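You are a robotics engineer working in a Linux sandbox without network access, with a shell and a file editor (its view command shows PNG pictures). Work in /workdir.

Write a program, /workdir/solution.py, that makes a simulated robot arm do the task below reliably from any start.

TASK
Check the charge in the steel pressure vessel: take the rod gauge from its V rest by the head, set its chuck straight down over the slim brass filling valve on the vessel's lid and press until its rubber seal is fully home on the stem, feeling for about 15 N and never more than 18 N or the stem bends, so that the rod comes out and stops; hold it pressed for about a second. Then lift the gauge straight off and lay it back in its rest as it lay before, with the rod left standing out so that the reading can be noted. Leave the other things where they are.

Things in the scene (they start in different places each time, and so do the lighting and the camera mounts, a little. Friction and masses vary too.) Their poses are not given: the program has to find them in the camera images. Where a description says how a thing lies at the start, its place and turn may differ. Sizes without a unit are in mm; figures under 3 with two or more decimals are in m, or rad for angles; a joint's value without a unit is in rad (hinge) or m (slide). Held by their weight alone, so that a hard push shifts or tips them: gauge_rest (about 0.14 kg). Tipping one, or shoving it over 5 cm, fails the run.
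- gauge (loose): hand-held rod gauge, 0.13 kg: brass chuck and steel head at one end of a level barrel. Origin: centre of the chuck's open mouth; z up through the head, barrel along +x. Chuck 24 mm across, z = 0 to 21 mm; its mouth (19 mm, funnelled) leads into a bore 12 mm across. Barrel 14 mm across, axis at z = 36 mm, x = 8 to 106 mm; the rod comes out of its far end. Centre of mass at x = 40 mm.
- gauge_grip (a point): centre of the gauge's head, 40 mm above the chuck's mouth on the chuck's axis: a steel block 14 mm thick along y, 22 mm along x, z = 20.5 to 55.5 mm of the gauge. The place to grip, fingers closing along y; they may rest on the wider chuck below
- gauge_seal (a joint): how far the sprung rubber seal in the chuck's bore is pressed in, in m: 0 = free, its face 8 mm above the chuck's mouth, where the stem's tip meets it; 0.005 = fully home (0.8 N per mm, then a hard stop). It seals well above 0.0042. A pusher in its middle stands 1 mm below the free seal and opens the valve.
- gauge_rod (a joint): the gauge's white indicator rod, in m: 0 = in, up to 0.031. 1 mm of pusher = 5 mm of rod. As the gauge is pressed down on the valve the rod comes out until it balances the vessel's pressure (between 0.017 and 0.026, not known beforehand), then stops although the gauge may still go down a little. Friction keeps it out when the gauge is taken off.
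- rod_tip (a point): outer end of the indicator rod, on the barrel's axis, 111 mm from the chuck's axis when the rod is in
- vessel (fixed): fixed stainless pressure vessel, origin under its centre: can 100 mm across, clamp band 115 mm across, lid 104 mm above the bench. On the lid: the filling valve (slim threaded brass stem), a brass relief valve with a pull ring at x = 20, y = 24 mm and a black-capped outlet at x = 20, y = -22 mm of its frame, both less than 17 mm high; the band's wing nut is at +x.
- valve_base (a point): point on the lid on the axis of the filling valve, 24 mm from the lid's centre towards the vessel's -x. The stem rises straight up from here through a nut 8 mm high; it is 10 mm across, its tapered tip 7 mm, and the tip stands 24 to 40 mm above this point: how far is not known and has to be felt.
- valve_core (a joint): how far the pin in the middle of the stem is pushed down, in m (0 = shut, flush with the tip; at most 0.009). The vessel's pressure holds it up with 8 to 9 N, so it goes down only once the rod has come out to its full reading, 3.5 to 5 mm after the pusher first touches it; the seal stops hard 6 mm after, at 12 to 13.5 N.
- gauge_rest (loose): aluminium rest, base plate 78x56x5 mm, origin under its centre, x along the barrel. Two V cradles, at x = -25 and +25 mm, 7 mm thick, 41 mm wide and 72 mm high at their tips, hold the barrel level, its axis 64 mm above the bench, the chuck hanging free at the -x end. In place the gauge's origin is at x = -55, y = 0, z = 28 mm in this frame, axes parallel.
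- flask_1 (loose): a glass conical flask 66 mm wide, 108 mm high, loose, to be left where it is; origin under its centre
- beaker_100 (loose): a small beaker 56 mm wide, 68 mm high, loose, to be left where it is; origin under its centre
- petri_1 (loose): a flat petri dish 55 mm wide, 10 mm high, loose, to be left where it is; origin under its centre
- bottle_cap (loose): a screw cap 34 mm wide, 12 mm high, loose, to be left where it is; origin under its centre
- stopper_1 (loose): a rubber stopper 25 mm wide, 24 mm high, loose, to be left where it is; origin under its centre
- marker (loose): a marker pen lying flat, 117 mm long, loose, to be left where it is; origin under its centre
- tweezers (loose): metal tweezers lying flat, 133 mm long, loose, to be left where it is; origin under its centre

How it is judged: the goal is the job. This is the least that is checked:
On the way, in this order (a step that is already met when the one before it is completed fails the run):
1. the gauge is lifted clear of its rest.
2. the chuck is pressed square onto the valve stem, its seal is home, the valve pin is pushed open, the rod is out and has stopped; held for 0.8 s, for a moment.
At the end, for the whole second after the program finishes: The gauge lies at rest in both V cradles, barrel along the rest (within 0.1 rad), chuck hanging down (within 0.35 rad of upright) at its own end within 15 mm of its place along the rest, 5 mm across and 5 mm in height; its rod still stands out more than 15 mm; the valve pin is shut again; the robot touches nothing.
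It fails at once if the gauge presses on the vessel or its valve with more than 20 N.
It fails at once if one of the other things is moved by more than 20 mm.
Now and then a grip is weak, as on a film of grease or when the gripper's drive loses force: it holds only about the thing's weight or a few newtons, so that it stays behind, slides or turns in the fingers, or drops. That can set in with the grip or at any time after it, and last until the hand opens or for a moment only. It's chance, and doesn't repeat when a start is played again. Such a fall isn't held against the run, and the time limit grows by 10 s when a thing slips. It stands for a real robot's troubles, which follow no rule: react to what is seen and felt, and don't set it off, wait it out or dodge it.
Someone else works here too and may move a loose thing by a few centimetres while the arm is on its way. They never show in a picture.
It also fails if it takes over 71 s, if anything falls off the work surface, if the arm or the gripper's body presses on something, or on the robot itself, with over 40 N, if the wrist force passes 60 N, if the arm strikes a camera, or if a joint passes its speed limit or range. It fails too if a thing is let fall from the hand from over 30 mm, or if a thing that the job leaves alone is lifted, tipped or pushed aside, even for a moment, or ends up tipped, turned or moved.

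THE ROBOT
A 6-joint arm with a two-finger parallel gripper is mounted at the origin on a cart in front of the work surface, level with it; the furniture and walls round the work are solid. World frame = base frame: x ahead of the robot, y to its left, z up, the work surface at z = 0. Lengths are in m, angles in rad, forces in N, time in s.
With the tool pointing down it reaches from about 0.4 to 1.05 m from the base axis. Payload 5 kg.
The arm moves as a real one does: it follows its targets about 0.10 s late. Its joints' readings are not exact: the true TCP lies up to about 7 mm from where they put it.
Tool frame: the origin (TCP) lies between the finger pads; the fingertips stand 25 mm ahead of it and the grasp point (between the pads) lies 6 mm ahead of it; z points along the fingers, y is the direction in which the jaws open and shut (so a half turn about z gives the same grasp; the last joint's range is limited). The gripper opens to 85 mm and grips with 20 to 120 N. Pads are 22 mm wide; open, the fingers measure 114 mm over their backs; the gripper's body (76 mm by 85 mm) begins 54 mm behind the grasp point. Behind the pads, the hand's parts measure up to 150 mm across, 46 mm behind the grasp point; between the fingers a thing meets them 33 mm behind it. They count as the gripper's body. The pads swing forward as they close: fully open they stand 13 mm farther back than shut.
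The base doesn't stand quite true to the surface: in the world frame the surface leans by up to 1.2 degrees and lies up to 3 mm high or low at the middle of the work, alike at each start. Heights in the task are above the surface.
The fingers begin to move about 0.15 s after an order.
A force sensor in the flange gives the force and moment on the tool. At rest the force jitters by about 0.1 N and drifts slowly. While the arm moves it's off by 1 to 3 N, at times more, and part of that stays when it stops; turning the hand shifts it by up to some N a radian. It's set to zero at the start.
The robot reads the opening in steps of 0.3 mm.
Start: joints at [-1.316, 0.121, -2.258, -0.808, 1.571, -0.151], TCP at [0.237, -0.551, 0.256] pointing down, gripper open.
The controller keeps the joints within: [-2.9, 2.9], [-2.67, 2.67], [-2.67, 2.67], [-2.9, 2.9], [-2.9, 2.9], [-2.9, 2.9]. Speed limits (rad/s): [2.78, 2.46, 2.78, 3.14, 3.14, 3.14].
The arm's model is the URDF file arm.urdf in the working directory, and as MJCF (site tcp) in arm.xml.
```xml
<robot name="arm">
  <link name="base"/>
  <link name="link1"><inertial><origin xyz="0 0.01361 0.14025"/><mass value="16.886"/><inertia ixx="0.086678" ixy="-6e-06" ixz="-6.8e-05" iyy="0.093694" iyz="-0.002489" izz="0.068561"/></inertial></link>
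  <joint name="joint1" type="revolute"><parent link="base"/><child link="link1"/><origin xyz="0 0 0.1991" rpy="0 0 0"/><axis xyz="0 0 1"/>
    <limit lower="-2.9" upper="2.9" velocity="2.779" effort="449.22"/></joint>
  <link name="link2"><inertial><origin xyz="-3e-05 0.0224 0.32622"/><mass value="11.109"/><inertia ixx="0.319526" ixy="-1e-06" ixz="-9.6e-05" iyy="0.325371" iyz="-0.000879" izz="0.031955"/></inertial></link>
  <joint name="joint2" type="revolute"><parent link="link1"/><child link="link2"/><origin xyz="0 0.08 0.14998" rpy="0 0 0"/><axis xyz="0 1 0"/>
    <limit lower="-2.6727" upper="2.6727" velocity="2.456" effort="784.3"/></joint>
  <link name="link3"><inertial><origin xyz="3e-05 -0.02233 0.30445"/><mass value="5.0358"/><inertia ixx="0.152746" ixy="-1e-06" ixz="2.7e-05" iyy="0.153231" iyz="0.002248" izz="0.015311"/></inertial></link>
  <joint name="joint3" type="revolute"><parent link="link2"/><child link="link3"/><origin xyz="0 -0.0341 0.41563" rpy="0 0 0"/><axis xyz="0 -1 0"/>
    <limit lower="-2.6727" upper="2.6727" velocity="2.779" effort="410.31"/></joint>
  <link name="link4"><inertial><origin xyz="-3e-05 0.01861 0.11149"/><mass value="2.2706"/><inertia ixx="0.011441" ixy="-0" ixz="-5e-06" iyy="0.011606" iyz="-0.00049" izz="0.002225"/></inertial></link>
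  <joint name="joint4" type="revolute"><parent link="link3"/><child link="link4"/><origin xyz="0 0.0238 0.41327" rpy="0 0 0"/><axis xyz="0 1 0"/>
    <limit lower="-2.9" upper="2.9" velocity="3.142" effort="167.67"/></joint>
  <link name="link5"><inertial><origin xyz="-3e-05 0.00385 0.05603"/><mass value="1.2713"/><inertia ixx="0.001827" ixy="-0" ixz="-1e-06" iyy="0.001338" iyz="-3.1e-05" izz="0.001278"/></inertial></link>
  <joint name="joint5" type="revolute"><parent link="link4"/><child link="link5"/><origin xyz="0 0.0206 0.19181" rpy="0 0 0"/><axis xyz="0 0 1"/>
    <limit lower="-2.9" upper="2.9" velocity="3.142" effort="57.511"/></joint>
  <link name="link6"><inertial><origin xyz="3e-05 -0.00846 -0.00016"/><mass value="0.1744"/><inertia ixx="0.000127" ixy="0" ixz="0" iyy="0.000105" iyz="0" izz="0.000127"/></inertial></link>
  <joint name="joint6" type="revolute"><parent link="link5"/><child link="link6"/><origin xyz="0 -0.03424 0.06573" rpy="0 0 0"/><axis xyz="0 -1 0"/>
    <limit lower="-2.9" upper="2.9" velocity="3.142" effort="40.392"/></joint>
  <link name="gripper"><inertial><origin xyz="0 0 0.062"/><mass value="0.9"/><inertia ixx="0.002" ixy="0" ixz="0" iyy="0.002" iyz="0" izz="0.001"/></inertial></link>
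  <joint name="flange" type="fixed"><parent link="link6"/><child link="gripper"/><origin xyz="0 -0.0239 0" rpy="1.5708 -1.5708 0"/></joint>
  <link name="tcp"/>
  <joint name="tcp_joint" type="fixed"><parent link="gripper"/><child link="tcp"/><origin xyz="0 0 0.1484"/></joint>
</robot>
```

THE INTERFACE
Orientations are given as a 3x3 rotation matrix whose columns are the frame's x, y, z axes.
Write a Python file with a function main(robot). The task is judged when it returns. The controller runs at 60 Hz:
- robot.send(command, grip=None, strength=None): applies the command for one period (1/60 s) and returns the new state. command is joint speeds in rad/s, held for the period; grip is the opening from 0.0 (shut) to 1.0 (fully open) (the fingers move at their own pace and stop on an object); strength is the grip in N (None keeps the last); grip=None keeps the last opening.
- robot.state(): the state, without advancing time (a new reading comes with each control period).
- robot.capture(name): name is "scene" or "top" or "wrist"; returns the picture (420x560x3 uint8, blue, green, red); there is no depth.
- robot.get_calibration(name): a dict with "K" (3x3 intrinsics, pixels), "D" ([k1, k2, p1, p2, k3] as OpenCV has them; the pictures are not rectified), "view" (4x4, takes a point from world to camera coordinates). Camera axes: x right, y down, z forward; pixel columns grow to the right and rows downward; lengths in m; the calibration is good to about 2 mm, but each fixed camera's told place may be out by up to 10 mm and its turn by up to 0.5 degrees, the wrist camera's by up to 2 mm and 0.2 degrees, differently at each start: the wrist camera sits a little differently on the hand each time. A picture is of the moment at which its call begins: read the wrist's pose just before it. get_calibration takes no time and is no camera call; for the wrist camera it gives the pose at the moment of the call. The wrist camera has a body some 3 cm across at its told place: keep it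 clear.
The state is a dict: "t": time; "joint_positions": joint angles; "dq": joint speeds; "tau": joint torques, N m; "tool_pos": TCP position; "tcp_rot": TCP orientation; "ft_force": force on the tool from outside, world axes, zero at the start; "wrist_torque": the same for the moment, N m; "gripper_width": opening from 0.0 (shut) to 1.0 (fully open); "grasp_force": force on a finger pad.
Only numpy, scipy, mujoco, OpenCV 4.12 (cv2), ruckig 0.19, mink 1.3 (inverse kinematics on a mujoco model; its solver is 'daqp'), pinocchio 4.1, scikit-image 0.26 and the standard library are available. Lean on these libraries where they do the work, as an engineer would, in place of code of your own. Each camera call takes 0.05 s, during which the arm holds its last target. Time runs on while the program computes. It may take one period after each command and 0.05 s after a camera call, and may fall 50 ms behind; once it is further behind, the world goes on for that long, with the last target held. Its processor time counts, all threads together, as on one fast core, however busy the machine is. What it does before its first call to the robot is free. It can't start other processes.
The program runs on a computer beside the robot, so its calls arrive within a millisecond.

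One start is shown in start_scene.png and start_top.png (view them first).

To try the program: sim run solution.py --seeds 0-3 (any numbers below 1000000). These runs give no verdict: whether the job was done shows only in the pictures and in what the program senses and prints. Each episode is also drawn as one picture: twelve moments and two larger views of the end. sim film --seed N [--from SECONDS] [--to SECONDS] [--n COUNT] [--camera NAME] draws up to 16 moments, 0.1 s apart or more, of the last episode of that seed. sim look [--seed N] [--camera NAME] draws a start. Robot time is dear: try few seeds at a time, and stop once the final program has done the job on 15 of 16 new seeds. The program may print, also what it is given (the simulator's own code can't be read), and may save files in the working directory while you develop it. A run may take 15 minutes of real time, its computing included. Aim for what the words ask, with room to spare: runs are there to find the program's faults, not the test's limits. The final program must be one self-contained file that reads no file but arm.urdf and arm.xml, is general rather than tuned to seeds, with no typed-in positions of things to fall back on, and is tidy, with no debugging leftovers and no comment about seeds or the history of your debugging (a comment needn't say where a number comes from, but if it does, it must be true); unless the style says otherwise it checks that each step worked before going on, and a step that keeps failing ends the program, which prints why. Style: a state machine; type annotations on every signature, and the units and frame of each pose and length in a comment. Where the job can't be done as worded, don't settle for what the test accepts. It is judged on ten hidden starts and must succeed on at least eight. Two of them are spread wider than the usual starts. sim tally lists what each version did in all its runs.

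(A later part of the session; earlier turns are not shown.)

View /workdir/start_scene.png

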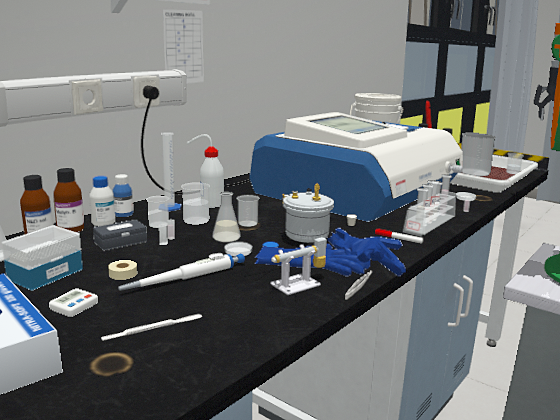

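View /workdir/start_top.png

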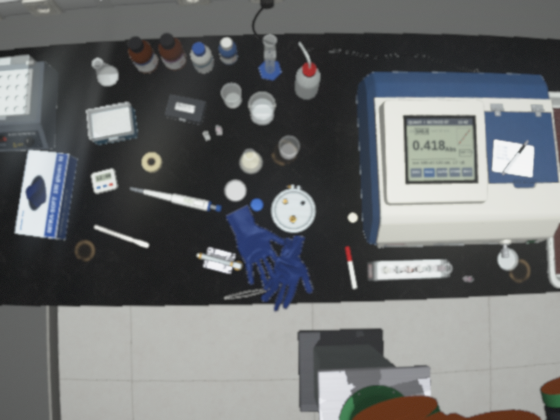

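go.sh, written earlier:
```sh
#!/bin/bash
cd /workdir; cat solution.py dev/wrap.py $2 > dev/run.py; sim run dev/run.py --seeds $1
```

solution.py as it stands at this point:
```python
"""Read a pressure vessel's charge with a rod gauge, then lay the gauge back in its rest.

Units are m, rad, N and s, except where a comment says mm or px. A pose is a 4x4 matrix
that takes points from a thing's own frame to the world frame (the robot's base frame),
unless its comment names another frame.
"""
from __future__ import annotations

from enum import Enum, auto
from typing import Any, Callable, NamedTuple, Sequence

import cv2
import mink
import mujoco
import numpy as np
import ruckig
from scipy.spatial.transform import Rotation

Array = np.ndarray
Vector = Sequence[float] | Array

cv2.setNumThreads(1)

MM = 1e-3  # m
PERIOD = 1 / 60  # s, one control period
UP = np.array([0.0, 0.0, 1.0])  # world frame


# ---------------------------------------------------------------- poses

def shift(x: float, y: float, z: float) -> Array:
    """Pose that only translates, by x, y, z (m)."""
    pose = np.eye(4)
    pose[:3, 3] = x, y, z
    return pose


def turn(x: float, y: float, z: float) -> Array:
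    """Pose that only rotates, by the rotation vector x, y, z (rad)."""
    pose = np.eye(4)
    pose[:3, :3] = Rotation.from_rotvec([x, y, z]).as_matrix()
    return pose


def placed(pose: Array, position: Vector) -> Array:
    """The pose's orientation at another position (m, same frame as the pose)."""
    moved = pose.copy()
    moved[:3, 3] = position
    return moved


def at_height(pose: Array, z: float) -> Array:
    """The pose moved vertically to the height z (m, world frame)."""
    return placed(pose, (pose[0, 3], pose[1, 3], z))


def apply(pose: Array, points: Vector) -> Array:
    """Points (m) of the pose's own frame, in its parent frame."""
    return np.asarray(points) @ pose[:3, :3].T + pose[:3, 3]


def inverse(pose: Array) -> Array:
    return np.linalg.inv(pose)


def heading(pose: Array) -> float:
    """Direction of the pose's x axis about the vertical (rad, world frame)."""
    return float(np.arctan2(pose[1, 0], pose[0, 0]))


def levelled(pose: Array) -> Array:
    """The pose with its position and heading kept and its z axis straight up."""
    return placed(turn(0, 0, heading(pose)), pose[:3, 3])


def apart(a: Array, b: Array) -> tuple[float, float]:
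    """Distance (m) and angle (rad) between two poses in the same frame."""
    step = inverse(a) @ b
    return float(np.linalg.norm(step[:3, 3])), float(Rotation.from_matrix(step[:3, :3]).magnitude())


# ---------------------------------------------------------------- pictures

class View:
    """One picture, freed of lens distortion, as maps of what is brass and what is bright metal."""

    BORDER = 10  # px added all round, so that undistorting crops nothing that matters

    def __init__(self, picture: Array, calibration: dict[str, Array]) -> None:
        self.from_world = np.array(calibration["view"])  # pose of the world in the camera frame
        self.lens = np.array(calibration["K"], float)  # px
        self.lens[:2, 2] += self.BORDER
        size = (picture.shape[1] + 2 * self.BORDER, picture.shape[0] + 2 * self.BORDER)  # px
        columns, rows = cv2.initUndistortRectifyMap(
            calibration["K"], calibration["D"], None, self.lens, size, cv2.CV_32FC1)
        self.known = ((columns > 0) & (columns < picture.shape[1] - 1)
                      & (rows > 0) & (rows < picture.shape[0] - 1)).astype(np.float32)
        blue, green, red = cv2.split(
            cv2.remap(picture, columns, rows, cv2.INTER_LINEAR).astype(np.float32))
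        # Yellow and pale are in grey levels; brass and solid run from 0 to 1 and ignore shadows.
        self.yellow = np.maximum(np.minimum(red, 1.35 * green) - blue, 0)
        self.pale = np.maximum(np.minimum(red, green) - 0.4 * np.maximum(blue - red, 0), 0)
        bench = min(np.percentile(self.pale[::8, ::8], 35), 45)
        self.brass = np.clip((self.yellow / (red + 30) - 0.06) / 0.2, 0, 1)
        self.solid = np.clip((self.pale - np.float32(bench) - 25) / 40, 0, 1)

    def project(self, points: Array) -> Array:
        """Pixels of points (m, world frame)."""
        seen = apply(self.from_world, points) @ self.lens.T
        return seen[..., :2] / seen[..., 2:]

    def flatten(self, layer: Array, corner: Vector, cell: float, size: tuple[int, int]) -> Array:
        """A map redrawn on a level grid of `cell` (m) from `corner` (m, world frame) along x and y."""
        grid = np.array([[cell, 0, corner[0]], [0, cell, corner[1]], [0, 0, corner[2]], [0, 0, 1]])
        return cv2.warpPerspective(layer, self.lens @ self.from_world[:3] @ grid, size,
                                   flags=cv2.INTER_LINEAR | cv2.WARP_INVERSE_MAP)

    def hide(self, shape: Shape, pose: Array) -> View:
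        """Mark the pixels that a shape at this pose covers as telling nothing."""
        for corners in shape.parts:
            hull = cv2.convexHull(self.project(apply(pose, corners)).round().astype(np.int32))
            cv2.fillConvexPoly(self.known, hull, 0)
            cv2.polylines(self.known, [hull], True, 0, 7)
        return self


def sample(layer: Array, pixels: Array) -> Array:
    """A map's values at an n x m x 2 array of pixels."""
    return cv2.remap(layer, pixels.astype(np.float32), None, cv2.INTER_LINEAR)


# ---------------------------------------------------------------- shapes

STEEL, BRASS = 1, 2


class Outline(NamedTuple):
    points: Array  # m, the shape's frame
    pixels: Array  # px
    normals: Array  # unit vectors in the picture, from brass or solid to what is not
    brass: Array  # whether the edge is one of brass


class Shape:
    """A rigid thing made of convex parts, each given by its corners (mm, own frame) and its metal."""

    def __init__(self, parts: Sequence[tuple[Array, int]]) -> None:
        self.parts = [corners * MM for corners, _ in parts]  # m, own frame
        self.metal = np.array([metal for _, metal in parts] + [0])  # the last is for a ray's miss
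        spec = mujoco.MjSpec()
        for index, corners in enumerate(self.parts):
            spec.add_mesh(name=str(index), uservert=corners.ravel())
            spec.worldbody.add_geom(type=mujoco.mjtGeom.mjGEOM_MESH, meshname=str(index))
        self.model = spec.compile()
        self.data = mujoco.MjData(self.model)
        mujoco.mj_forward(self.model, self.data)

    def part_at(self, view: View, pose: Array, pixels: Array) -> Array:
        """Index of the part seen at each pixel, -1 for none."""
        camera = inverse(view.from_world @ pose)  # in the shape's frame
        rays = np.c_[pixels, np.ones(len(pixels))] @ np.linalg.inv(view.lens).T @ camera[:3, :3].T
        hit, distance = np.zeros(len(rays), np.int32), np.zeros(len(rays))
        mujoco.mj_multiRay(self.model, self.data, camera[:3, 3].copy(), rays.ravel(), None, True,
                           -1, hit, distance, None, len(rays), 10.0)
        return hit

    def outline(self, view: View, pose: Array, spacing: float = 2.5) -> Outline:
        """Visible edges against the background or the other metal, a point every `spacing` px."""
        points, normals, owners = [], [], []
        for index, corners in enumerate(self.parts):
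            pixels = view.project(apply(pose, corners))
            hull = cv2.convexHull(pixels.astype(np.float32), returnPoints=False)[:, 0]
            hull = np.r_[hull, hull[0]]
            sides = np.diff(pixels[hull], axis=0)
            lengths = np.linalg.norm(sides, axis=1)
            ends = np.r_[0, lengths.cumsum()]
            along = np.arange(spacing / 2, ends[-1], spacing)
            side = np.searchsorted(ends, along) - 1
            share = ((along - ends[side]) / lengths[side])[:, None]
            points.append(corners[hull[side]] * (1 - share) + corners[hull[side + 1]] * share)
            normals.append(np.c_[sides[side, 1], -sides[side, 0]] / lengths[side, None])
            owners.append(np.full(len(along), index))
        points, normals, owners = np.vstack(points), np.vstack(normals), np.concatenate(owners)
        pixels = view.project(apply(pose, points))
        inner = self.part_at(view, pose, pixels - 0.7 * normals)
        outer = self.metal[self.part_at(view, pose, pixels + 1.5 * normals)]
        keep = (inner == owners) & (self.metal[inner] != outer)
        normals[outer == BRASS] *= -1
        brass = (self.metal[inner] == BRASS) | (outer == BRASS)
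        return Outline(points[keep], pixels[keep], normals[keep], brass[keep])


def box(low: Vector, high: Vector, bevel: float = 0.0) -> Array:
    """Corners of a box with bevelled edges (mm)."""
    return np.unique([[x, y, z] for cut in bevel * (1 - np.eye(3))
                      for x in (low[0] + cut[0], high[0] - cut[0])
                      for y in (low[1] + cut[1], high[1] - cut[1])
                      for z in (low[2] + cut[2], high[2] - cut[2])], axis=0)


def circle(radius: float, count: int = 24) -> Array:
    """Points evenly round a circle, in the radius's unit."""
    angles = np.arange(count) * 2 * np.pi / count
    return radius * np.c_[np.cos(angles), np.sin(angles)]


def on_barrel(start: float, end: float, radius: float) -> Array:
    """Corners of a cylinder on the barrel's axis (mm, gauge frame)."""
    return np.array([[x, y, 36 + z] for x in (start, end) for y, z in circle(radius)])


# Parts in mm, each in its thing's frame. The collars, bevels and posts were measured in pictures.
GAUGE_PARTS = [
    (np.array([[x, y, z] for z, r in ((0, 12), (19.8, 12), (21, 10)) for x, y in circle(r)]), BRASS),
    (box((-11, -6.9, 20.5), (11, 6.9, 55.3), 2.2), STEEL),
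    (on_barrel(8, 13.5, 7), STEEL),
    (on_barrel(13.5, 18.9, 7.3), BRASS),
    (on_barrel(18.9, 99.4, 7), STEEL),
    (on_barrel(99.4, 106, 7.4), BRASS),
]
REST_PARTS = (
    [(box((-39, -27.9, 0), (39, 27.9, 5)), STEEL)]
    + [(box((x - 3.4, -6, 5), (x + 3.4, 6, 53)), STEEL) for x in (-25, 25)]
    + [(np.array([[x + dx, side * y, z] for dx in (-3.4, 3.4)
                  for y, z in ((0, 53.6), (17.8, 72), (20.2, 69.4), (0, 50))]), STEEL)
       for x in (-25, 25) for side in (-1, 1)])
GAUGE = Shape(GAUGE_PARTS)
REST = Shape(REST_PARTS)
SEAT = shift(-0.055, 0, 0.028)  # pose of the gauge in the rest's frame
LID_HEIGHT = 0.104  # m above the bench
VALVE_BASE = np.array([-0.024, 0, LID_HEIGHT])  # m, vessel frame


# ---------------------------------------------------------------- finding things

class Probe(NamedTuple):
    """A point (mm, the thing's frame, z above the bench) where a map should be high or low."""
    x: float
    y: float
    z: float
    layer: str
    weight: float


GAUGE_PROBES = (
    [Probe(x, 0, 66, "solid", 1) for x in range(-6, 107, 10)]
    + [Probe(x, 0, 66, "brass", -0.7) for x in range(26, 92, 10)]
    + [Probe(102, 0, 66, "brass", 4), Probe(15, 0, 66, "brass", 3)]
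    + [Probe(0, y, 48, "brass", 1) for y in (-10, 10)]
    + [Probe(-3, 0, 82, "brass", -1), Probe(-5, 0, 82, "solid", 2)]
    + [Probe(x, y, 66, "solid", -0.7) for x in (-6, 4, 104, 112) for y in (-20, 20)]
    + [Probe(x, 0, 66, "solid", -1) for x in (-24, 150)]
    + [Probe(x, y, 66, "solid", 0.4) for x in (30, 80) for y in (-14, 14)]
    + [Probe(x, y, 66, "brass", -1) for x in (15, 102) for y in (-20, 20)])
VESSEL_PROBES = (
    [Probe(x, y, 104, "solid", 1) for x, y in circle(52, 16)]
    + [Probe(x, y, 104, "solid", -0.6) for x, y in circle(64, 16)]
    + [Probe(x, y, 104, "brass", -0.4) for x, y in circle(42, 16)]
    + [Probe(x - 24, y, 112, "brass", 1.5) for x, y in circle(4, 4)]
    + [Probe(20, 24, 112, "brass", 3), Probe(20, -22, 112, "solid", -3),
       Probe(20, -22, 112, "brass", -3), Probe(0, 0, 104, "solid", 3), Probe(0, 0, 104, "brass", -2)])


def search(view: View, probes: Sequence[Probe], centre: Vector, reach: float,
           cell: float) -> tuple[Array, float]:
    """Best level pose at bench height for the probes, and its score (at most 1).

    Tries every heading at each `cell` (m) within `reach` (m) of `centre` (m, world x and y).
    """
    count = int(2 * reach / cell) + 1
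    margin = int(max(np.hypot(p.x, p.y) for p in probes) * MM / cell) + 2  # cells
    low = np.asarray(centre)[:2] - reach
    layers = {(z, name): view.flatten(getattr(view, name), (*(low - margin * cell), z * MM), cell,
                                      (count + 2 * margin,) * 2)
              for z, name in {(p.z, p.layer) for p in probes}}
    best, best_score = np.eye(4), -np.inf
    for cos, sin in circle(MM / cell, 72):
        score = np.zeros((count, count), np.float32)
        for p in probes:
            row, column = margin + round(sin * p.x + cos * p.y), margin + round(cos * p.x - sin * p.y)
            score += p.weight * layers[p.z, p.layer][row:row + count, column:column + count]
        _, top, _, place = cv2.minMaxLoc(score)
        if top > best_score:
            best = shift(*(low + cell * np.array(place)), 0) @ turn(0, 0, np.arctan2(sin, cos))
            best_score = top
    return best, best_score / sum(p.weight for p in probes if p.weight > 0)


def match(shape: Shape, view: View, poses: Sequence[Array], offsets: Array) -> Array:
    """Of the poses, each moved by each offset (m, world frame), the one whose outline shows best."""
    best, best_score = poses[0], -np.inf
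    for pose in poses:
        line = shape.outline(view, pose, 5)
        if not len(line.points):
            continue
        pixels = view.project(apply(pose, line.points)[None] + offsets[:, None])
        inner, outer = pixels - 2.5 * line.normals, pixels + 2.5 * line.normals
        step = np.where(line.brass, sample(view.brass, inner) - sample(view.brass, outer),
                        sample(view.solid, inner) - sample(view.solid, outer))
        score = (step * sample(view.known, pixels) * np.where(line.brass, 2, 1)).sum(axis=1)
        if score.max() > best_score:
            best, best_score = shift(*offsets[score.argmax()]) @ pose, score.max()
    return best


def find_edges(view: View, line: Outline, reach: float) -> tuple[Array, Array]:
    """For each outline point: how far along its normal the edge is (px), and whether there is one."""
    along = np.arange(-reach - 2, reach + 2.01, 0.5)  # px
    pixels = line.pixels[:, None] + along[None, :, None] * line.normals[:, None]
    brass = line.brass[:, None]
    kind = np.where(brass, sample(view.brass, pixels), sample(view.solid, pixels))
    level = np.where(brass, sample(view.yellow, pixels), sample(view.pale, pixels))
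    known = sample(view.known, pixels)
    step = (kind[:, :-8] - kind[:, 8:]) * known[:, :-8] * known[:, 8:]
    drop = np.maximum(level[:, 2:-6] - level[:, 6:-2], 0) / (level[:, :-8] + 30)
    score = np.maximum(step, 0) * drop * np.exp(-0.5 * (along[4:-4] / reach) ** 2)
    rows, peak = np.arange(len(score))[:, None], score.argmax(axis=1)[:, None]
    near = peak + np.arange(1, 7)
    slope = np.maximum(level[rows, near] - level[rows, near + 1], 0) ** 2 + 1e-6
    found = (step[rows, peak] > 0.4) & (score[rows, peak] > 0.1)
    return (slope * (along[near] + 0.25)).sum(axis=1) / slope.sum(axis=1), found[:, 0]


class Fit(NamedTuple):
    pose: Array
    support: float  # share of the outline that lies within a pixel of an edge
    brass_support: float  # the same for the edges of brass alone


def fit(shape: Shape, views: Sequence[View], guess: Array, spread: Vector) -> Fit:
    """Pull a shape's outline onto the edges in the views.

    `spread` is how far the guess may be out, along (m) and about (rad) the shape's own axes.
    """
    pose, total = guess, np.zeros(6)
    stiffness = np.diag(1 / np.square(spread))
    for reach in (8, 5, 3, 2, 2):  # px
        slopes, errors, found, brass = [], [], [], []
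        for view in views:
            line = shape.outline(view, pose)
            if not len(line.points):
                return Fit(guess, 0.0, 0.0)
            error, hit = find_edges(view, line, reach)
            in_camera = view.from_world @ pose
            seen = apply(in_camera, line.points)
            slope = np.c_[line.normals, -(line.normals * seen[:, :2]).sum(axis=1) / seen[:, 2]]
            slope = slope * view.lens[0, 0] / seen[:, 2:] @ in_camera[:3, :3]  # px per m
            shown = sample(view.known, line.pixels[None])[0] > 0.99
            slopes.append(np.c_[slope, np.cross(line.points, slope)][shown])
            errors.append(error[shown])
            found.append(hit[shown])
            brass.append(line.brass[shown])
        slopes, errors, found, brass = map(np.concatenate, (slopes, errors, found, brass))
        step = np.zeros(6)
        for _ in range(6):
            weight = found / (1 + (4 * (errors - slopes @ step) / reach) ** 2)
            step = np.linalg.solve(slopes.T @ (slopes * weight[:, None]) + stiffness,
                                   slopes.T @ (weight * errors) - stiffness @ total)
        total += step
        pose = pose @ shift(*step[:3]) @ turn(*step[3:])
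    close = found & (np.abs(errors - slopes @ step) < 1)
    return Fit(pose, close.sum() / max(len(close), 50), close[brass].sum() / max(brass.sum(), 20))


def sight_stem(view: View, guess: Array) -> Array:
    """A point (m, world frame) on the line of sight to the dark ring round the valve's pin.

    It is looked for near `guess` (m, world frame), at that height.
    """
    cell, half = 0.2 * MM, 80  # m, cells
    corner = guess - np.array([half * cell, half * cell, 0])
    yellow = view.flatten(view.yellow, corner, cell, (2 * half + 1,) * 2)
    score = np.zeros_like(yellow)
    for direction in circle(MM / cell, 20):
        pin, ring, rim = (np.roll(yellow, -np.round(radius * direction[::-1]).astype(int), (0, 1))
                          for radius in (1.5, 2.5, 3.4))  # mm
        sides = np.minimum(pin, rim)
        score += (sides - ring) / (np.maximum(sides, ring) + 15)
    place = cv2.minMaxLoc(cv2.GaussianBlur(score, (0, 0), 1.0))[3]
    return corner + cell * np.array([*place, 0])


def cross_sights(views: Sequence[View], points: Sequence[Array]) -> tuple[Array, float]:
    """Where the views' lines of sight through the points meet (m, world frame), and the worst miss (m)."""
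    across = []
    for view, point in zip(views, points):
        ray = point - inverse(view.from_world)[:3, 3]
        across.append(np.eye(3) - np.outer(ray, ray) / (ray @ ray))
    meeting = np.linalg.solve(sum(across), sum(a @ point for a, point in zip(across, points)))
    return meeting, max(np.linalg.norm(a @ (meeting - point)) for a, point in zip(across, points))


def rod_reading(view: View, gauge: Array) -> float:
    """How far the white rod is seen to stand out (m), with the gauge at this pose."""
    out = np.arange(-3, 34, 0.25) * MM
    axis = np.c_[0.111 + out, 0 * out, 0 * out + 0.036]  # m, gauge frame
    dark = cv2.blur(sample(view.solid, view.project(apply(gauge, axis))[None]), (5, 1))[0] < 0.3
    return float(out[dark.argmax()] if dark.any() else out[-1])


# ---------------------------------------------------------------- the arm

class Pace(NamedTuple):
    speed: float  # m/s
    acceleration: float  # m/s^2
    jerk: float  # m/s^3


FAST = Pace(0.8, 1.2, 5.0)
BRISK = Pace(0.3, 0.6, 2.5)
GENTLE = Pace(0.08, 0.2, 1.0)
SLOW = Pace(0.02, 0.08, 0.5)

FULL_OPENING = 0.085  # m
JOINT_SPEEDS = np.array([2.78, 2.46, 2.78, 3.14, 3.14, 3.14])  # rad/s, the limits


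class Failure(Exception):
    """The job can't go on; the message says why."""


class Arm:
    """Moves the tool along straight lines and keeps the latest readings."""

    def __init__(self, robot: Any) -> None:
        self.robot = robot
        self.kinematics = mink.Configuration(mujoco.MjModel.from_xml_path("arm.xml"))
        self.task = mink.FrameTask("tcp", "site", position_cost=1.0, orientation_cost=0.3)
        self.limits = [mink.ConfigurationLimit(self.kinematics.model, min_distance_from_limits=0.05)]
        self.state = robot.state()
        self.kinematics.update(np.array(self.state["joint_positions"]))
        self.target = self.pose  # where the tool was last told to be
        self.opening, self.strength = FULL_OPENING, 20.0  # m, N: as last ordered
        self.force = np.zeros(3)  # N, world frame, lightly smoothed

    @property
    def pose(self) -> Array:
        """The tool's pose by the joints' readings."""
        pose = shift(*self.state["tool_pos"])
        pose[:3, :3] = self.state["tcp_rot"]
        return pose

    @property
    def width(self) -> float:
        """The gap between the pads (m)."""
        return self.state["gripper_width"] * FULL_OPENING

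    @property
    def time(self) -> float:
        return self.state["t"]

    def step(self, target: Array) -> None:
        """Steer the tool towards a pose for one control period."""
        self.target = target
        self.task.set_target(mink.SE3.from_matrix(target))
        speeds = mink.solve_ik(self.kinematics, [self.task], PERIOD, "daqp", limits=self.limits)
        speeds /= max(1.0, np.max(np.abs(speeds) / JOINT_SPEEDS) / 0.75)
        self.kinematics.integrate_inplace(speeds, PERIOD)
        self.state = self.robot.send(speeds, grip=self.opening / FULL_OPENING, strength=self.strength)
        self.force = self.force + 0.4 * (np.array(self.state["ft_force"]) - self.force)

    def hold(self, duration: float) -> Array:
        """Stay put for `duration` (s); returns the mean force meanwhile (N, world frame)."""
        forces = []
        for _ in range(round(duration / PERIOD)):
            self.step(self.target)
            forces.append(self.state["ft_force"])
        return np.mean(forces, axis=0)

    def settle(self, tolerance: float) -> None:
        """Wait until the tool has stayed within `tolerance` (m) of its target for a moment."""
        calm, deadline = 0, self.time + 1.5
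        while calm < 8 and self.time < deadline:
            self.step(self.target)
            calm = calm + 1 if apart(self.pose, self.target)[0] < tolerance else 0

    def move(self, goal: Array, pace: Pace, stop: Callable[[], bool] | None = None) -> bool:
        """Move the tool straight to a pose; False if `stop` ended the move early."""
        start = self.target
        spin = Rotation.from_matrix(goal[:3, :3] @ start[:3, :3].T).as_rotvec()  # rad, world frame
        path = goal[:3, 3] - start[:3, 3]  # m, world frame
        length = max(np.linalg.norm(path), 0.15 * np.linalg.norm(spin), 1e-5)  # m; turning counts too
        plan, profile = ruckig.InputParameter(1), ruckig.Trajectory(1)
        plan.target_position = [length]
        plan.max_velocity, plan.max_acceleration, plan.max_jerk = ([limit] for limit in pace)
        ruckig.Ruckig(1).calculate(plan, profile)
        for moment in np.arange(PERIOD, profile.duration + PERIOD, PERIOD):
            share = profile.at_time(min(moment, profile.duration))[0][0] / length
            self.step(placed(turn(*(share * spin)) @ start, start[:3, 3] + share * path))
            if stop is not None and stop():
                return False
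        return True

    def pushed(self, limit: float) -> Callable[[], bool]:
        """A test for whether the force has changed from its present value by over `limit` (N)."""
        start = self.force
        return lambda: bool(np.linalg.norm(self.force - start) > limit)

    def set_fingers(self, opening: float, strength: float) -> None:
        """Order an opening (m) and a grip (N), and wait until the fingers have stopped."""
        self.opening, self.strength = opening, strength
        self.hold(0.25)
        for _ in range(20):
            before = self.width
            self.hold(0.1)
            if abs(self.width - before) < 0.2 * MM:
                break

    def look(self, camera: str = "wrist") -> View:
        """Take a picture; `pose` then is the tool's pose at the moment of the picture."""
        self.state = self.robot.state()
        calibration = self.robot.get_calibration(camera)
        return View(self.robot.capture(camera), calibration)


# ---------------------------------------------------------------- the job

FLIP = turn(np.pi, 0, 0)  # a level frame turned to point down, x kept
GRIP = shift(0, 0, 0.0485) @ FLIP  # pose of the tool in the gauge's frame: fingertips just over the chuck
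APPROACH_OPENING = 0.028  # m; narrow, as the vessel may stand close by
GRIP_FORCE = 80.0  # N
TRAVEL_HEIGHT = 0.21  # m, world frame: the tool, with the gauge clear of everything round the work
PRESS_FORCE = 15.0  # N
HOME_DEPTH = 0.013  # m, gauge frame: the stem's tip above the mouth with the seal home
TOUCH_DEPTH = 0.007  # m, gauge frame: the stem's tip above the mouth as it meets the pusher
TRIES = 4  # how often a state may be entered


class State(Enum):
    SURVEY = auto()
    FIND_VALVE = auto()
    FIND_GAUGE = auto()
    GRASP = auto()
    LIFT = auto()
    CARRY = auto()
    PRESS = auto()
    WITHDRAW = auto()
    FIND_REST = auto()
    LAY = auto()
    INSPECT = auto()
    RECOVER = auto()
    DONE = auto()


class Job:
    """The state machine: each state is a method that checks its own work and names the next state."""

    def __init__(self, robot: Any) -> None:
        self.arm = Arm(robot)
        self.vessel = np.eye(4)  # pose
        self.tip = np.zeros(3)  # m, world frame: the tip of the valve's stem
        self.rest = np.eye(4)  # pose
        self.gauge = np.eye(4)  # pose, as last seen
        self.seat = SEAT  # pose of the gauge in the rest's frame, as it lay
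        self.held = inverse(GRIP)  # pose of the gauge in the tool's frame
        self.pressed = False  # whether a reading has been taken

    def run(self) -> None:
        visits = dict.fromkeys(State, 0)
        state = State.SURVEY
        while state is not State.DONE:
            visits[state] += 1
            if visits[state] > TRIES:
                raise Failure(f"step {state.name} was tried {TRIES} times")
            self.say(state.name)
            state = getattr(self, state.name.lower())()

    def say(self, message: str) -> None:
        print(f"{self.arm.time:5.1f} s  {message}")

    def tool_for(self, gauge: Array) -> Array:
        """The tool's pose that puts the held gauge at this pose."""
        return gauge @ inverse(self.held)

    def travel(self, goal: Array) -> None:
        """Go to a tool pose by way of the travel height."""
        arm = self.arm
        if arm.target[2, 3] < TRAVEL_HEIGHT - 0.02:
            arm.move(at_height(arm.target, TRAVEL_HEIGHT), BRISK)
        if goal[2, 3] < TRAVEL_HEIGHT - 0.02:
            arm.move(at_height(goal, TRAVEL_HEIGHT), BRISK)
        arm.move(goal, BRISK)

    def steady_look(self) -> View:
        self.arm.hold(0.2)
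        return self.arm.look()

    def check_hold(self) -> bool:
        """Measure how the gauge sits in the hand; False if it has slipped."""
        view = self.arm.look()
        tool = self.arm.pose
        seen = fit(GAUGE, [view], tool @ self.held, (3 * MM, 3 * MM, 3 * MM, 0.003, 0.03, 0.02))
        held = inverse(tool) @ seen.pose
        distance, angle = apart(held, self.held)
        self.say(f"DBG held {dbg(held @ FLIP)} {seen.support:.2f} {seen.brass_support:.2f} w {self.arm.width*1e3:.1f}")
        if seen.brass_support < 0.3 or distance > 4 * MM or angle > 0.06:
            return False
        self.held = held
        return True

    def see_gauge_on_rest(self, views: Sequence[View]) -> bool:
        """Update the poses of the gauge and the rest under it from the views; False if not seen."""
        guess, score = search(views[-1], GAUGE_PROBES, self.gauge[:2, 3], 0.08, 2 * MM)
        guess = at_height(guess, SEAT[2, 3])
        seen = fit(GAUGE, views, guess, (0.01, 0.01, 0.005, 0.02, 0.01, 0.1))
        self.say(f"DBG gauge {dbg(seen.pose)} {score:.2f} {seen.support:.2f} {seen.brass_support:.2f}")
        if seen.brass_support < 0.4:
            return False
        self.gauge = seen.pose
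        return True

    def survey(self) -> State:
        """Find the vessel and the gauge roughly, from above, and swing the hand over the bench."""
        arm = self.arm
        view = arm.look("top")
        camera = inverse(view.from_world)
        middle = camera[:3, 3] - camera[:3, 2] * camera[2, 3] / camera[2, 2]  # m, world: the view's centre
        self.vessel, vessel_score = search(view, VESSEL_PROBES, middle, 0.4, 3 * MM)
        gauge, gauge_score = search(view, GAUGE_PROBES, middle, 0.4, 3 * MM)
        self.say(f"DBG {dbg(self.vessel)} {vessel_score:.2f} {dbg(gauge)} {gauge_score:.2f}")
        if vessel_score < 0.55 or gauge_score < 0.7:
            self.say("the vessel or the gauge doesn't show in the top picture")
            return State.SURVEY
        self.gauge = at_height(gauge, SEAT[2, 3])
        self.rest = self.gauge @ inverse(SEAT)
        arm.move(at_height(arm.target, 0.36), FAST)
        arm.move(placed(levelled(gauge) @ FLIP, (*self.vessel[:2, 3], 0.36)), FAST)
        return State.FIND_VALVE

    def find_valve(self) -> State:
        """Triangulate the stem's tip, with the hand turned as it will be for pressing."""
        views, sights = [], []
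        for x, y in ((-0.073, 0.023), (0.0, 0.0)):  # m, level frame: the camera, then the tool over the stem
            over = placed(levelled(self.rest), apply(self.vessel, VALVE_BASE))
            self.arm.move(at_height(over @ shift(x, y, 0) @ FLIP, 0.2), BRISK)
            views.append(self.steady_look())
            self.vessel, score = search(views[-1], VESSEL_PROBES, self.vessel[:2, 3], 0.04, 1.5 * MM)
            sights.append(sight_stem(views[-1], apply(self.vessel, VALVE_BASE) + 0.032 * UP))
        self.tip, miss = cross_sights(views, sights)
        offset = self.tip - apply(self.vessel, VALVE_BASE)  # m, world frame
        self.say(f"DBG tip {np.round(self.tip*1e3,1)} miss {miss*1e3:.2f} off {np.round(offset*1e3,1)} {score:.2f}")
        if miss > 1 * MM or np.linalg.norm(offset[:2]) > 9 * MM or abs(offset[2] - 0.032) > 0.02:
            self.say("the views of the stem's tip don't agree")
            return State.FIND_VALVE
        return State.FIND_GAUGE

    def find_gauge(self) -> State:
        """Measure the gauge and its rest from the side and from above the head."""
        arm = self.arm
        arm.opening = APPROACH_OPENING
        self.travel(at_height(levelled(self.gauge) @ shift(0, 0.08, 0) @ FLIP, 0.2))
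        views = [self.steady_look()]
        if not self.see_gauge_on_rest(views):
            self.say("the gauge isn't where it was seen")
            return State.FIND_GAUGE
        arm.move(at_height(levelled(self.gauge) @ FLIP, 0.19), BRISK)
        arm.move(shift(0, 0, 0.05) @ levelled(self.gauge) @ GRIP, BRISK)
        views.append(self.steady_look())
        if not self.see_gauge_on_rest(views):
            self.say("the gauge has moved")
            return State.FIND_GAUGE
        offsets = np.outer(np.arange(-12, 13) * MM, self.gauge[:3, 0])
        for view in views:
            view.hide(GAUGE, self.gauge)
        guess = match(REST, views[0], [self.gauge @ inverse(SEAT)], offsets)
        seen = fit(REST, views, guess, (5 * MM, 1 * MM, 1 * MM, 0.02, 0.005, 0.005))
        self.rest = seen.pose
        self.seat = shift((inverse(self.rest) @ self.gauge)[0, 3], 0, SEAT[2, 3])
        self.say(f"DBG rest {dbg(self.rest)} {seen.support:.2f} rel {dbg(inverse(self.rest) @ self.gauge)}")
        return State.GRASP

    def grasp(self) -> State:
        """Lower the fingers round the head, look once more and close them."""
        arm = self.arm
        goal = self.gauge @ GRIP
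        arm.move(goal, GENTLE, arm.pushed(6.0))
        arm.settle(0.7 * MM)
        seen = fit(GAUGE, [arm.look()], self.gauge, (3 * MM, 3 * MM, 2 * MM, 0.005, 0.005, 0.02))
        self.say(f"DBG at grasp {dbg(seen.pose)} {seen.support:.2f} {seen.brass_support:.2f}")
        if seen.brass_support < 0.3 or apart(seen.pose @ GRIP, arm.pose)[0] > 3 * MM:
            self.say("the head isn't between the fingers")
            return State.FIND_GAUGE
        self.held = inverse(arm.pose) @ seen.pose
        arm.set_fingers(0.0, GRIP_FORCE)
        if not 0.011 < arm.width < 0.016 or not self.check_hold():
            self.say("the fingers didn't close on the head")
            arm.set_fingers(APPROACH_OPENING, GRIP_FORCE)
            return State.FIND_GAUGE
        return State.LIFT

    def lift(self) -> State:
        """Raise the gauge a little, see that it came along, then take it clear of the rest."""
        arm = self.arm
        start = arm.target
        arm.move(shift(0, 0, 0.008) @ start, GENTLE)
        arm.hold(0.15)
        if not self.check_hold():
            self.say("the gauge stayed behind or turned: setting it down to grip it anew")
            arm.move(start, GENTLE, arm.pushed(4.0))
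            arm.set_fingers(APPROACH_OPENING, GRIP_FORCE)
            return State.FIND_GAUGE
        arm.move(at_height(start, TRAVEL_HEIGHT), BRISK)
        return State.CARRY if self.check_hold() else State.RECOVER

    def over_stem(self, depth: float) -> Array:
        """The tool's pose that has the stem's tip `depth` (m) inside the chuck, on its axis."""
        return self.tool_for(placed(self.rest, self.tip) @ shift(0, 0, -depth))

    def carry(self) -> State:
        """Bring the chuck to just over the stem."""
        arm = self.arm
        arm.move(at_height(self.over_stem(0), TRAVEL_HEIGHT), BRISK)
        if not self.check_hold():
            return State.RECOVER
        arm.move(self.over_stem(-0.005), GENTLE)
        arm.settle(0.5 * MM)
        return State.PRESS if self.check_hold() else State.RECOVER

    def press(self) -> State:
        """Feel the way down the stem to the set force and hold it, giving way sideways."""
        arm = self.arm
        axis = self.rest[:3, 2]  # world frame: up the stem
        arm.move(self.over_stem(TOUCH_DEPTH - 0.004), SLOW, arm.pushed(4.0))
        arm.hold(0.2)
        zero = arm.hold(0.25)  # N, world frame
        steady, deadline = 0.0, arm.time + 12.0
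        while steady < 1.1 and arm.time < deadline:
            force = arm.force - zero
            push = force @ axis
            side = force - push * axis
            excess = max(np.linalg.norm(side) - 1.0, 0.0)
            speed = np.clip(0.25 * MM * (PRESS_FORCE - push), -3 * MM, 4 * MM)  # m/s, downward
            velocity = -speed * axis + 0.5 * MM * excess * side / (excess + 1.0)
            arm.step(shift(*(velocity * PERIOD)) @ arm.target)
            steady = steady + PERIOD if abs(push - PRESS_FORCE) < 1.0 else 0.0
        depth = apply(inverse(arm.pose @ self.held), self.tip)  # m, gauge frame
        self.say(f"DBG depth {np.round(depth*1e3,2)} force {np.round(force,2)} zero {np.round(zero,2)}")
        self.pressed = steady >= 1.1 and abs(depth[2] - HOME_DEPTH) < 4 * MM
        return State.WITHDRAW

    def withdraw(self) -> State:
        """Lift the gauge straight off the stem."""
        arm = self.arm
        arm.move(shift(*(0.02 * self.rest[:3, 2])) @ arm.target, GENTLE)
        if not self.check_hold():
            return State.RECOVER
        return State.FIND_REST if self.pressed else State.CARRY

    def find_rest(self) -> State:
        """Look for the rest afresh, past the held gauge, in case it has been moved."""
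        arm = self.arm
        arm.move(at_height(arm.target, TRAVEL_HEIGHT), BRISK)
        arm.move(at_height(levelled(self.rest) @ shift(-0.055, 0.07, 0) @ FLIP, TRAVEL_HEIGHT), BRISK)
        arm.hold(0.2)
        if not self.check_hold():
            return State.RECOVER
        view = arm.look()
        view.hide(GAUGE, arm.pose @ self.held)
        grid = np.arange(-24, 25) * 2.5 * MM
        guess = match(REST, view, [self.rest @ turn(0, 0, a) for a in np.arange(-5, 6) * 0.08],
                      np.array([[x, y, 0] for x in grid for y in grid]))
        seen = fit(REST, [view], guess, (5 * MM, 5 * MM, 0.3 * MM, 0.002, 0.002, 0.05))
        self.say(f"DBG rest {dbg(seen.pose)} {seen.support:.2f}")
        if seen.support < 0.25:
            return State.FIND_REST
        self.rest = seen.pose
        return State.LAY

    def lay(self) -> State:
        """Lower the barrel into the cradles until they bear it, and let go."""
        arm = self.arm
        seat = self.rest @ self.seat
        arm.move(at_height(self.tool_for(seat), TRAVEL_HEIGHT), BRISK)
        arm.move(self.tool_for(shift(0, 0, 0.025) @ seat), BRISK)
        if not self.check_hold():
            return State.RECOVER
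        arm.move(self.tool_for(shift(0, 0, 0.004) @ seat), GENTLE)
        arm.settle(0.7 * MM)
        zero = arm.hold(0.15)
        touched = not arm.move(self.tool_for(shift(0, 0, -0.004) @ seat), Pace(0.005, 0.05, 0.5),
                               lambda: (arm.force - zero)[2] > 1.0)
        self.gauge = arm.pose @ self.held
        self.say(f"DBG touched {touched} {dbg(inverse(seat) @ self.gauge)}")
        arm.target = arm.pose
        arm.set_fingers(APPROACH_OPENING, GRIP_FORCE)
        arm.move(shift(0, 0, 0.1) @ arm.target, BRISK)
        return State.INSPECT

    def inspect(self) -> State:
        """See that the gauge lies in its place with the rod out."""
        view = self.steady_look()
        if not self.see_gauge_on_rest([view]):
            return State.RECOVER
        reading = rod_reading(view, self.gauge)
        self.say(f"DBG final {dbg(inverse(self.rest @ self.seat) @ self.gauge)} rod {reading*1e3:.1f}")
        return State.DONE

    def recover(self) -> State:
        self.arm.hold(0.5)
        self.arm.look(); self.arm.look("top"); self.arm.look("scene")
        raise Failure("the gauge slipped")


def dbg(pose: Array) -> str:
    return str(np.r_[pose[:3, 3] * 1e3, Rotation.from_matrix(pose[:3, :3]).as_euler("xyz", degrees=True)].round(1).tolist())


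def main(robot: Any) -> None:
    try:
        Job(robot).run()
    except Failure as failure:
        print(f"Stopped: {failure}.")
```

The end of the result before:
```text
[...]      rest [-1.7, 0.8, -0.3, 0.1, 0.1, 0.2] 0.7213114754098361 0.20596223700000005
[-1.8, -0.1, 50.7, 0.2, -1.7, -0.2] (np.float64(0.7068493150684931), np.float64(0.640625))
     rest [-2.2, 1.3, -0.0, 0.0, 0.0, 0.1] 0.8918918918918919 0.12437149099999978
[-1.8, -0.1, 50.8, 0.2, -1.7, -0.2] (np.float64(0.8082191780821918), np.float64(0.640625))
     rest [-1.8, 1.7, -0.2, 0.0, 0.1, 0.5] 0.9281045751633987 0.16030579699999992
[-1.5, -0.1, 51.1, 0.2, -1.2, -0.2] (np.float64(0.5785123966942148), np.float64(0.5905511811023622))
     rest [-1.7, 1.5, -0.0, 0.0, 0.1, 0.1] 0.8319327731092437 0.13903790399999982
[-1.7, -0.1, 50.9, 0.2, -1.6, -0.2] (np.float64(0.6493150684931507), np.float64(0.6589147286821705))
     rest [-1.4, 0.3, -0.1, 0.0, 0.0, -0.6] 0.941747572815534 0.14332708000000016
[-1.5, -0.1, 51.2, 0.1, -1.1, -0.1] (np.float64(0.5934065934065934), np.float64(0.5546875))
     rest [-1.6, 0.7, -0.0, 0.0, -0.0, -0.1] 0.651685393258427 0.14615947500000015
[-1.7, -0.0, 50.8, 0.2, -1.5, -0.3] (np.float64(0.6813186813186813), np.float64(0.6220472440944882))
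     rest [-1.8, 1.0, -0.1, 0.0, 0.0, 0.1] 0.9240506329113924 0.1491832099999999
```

```bash
cd /workdir; cat > dev/t1.py <<'E'
import sys,pickle,time; sys.path.insert(0,'.')
from solution import *
np.set_printoptions(precision=0,suppress=True,linewidth=200)
ims=[]
for f,tip in(('d3',[.5082,.3449,.1335]),('d12',[.4225,.3281,.128])):
    sh,log=pickle.load(open(f'dev/{f}.pkl','rb'))
    for s in sh:
        if s['tag']!='v': continue
        v=View(s['im'],s['cal']); cell=.0002; h=70
        out=[]
        for lay in (v.yellow,v.pale):
          Y=v.flatten(lay,np.array(tip)-[h*cell,h*cell,0],cell,(2*h+1,)*2); res=[]
          for rad in ((1.5,2.5,3.4),(1.3,2.3,3.1),(1.3,2.2,3.0),(1.2,2.1,2.9)):
            sc=np.zeros_like(Y)
            for d in circle(MM/cell,20):
                pin,ring,rim=(np.roll(Y,-np.round(r*d[::-1]).astype(int),(0,1)) for r in rad)
                sides=np.minimum(pin,rim); sc+=(sides-ring)/(np.maximum(sides,ring)+15)/20
            sc=cv2.GaussianBlur(sc,(0,0),1); _,b,_,p=cv2.minMaxLoc(sc); m=sc.copy(); cv2.circle(m,p,8,-1,-1); res.append(f'{b:.2f}/{m.max():.2f}@{p[0]-h},{p[1]-h}')
          print(res); out.append(cv2.resize(np.clip(Y,0,255).astype(np.uint8),None,fx=1.5,fy=1.5))
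        ims.append(np.vstack(out))
cv2.imwrite('m.png',np.hstack(ims))
E
python dev/t1.py
```

```text
['0.15/0.01@-1,0', '0.16/0.02@-1,0', '0.11/0.02@-1,1', '0.07/0.02@0,1']
['0.17/0.01@-1,0', '0.15/0.01@-1,0', '0.09/0.01@-1,0', '0.05/0.01@0,0']
['0.14/0.02@1,1', '0.18/0.02@1,1', '0.11/0.02@1,1', '0.06/0.02@2,2']
['0.21/0.07@1,1', '0.21/0.10@1,1', '0.13/0.08@1,1', '0.09/0.07@-42,-59']
['0.36/0.01@-2,1', '0.32/0.03@-2,1', '0.13/0.05@-2,1', '0.03/0.03@-4,2']
['0.13/0.09@-2,1', '0.11/0.06@-2,1', '0.05/0.04@56,-32', '0.05/0.04@-24,3']
['0.03/0.01@1,-1', '0.06/0.02@2,0', '0.03/0.02@3,0', '0.02/0.01@3,0']
['0.15/0.03@1,-1', '0.11/0.03@1,-1', '0.03/0.03@3,0', '0.04/0.04@-39,-21']
['0.11/0.02@0,-3', '0.15/0.02@1,-3', '0.07/0.01@1,-2', '0.03/0.01@1,-2']
['0.27/0.05@0,-3', '0.24/0.04@0,-3', '0.13/0.02@0,-3', '0.06/0.02@1,-4']
['0.36/0.01@-1,0', '0.36/0.01@-1,0', '0.22/0.03@-1,0', '0.10/0.02@-1,0']
['0.19/0.06@-1,0', '0.23/0.04@-1,0', '0.15/0.03@-1,0', '0.06/0.03@-1,0']
['0.03/0.01@2,-2', '0.09/0.01@2,-2', '0.06/0.01@2,-2', '0.03/0.01@2,-1']
['0.22/0.09@2,-3', '0.19/0.10@2,-3', '0.10/0.06@2,-2', '0.07/0.04@-37,-58']
['0.23/0.02@2,0', '0.24/0.01@2,0', '0.13/0.02@2,0', '0.05/0.02@3,-1']
['0.29/0.09@1,0', '0.26/0.08@1,0', '0.13/0.09@2,0', '0.09/0.08@63,64']
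['0.23/0.03@5,-2', '0.25/0.02@5,-2', '0.16/0.01@5,-2', '0.09/0.00@4,-2']
['0.27/0.03@5,-1', '0.26/0.02@5,-1', '0.15/0.02@5,-1', '0.08/0.02@4,-2']
```

```bash
cd /workdir; python - <<'E'
s=open('solution.py').read()
a=s.index("    yellow = view.flatten(view.yellow, corner"); b=s.index("    place = cv2.minMaxLoc(cv2.Gaussian")
s=s[:a]+'''    score = np.zeros((2 * half + 1,) * 2, np.float32)
    for layer in (view.yellow, view.pale):
        patch = view.flatten(layer, corner, cell, score.shape)
        for direction in circle(MM / cell, 20):
            pin, ring, rim = (np.roll(patch, -np.round(radius * direction[::-1]).astype(int), (0, 1))
                              for radius in (1.3, 2.35, 3.15))  # mm
            sides = np.minimum(pin, rim)
            score += (sides - ring) / (np.maximum(sides, ring) + 15)
'''+s[b:]
open('solution.py','w').write(s)
E
dev/go.sh 0-1
```

```text
seed 0: ran (40.54 s, 0.33 s of it while the program computed)
  peaks (forces smoothed over 0.04 s; joint_speed as a share of its limit): {'wrist_N': 12.69, 'joint_speed': 0.68}
  printed:
    tag 7796
      0.0 s  SURVEY
      0.0 s  DBG [541.9, 179.0, 0.0, 0.0, 0.0, -20.0] 0.90 [505.9, 302.0, 0.0, 0.0, 0.0, 105.0] 0.97
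      3.0 s  FIND_VALVE
      5.8 s  DBG tip [512.7 185.6 125.3] miss 0.20 off [ 1.3 -4.  21.3] 0.98
      5.8 s  FIND_GAUGE
      7.2 s  DBG gauge [497.3, 297.2, 22.9, 0.5, 0.4, 102.6] 0.96 0.82 0.92
      9.4 s  DBG gauge [497.4, 296.7, 22.8, 1.1, 0.6, 102.7] 0.99 0.80 0.88
      9.4 s  DBG rest [485.2, 347.9, -5.7, 1.2, 0.3, 102.8] 0.53 rel [-52.8, -0.0, 28.3, -0.1, 0.4, -0.0]
      9.4 s  GRASP
     12.0 s  DBG at grasp [497.8, 296.8, 23.7, 1.3, 0.7, 102.8] 0.77 0.80
     12.5 s  DBG held [-0.2, 0.5, 48.0, 0.5, -0.3, -0.4] 0.64 0.62 w 12.9
     12.5 s  LIFT
     13.3 s  DBG held [-0.3, 0.4, 48.0, 0.6, -0.4, -0.3] 0.66 0.63 w 12.9
     14.6 s  DBG held [-0.4, 0.3, 47.8, 0.7, -0.6, -0.4] 0.76 0.67 w 12.9
     14.6 s  CARRY
     15.8 s  DBG held [-0.5, 0.3, 47.7, 0.8, -0.8, -0.4] 0.65 0.65 w 12.9
     18.3 s  DBG held [-0.4, 0.2, 47.9, 0.9, -0.6, -0.4] 0.65 0.62 w 12.9
     18.3 s  PRESS
     29.8 s  DBG depth [-0.04  0.76 13.15] force [-0.72  0.08 14.31] zero [ -3.01 -10.52  -1.26]
     29.8 s  WITHDRAW
     30.7 s  DBG held [-0.4, 0.3, 47.8, 0.9, -0.7, -0.4] 0.65 0.63 w 12.9
     30.7 s  FIND_REST
     32.9 s  DBG held [-0.5, 0.2, 47.7, 1.0, -0.9, -0.4] 0.82 0.68 w 12.9
     32.9 s  DBG rest [485.0, 348.3, -5.7, 1.2, 0.2, 102.9] 0.56
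     32.9 s  LAY
     35.2 s  DBG held [-0.5, 0.1, 47.8, 1.0, -0.8, -0.4] 0.71 0.67 w 12.9
     37.4 s  DBG touched True [0.1, -0.6, 1.0, -0.1, -0.0, -0.0]
     38.9 s  INSPECT
     39.1 s  DBG gauge [497.6, 297.3, 23.1, 0.6, 0.2, 102.6] 0.98 0.80 0.92
     39.1 s  DBG final [0.1, -0.3, 0.7, -0.6, -0.1, -0.3] rod 15.5
seed 1: ran (40.83 s, 0.32 s of it while the program computed)
  peaks (forces smoothed over 0.04 s; joint_speed as a share of its limit): {'wrist_N': 13.67, 'joint_speed': 0.77}
  printed:
    tag 4638
      0.0 s  SURVEY
      0.0 s  DBG [417.9, 316.3, 0.0, 0.0, 0.0, 55.0] 0.89 [531.9, 247.3, 0.0, 0.0, 0.0, 85.0] 0.97
      3.1 s  FIND_VALVE
      5.9 s  DBG tip [406.5 281.5 137. ] miss 0.24 off [ 1.5 -2.3 33. ] 0.92
      5.9 s  FIND_GAUGE
      7.0 s  DBG gauge [533.3, 232.5, 22.0, 0.6, 0.5, 88.2] 0.96 0.69 0.93
      9.3 s  DBG gauge [533.1, 232.1, 22.6, 0.9, 1.0, 88.1] 0.97 0.76 0.90
      9.3 s  DBG rest [534.5, 289.5, -6.7, 1.0, 1.0, 88.1] 0.57 rel [-58.0, -0.0, 28.2, -0.1, 0.0, 0.0]
      9.3 s  GRASP
     11.9 s  DBG at grasp [533.3, 232.1, 23.4, 1.3, 1.1, 88.1] 0.75 0.86
     12.4 s  DBG held [-0.2, -1.5, 47.9, 0.5, -0.5, -0.0] 0.64 0.68 w 12.9
     12.4 s  LIFT
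     13.3 s  DBG held [-0.3, -1.5, 47.9, 0.6, -0.6, 0.1] 0.63 0.70 w 12.9
     14.5 s  DBG held [-0.3, -1.6, 47.9, 0.7, -0.7, 0.1] 0.80 0.70 w 12.9
     14.5 s  CARRY
     15.8 s  DBG held [-0.4, -1.6, 47.8, 0.8, -0.8, 0.1] 0.46 0.66 w 12.9
     18.2 s  DBG held [-0.3, -1.7, 47.9, 0.8, -0.7, 0.1] 0.49 0.62 w 12.9
     18.2 s  PRESS
     30.5 s  DBG depth [-0.25  0.69 12.55] force [-0.48 -0.43 15.03] zero [-2.62  6.4  -1.18]
     30.5 s  WITHDRAW
     31.4 s  DBG held [-0.4, -1.7, 47.8, 0.9, -0.8, 0.1] 0.50 0.63 w 12.9
     31.4 s  FIND_REST
     33.2 s  DBG held [-0.2, -1.7, 47.9, 0.9, -0.5, 0.1] 0.47 0.68 w 12.9
     33.3 s  DBG rest [533.3, 289.9, -6.7, 1.0, 1.0, 88.0] 0.53
     33.3 s  LAY
     35.6 s  DBG held [-0.3, -1.7, 48.0, 0.9, -0.6, 0.1] 0.72 0.70 w 12.9
     37.7 s  DBG touched True [0.1, -0.6, 1.1, -0.1, -0.0, 0.0]
     39.2 s  INSPECT
     39.4 s  DBG gauge [532.8, 232.7, 22.3, 0.1, 0.5, 88.2] 0.99 0.83 0.94
     39.4 s  DBG final [0.3, -1.0, 0.1, -0.9, -0.5, 0.2] rod 13.5
seed 0 drawn, picture: /workdir/pics/film_5_0.png
seed 1 drawn, picture: /workdir/pics/film_5_1.png
2 run
```

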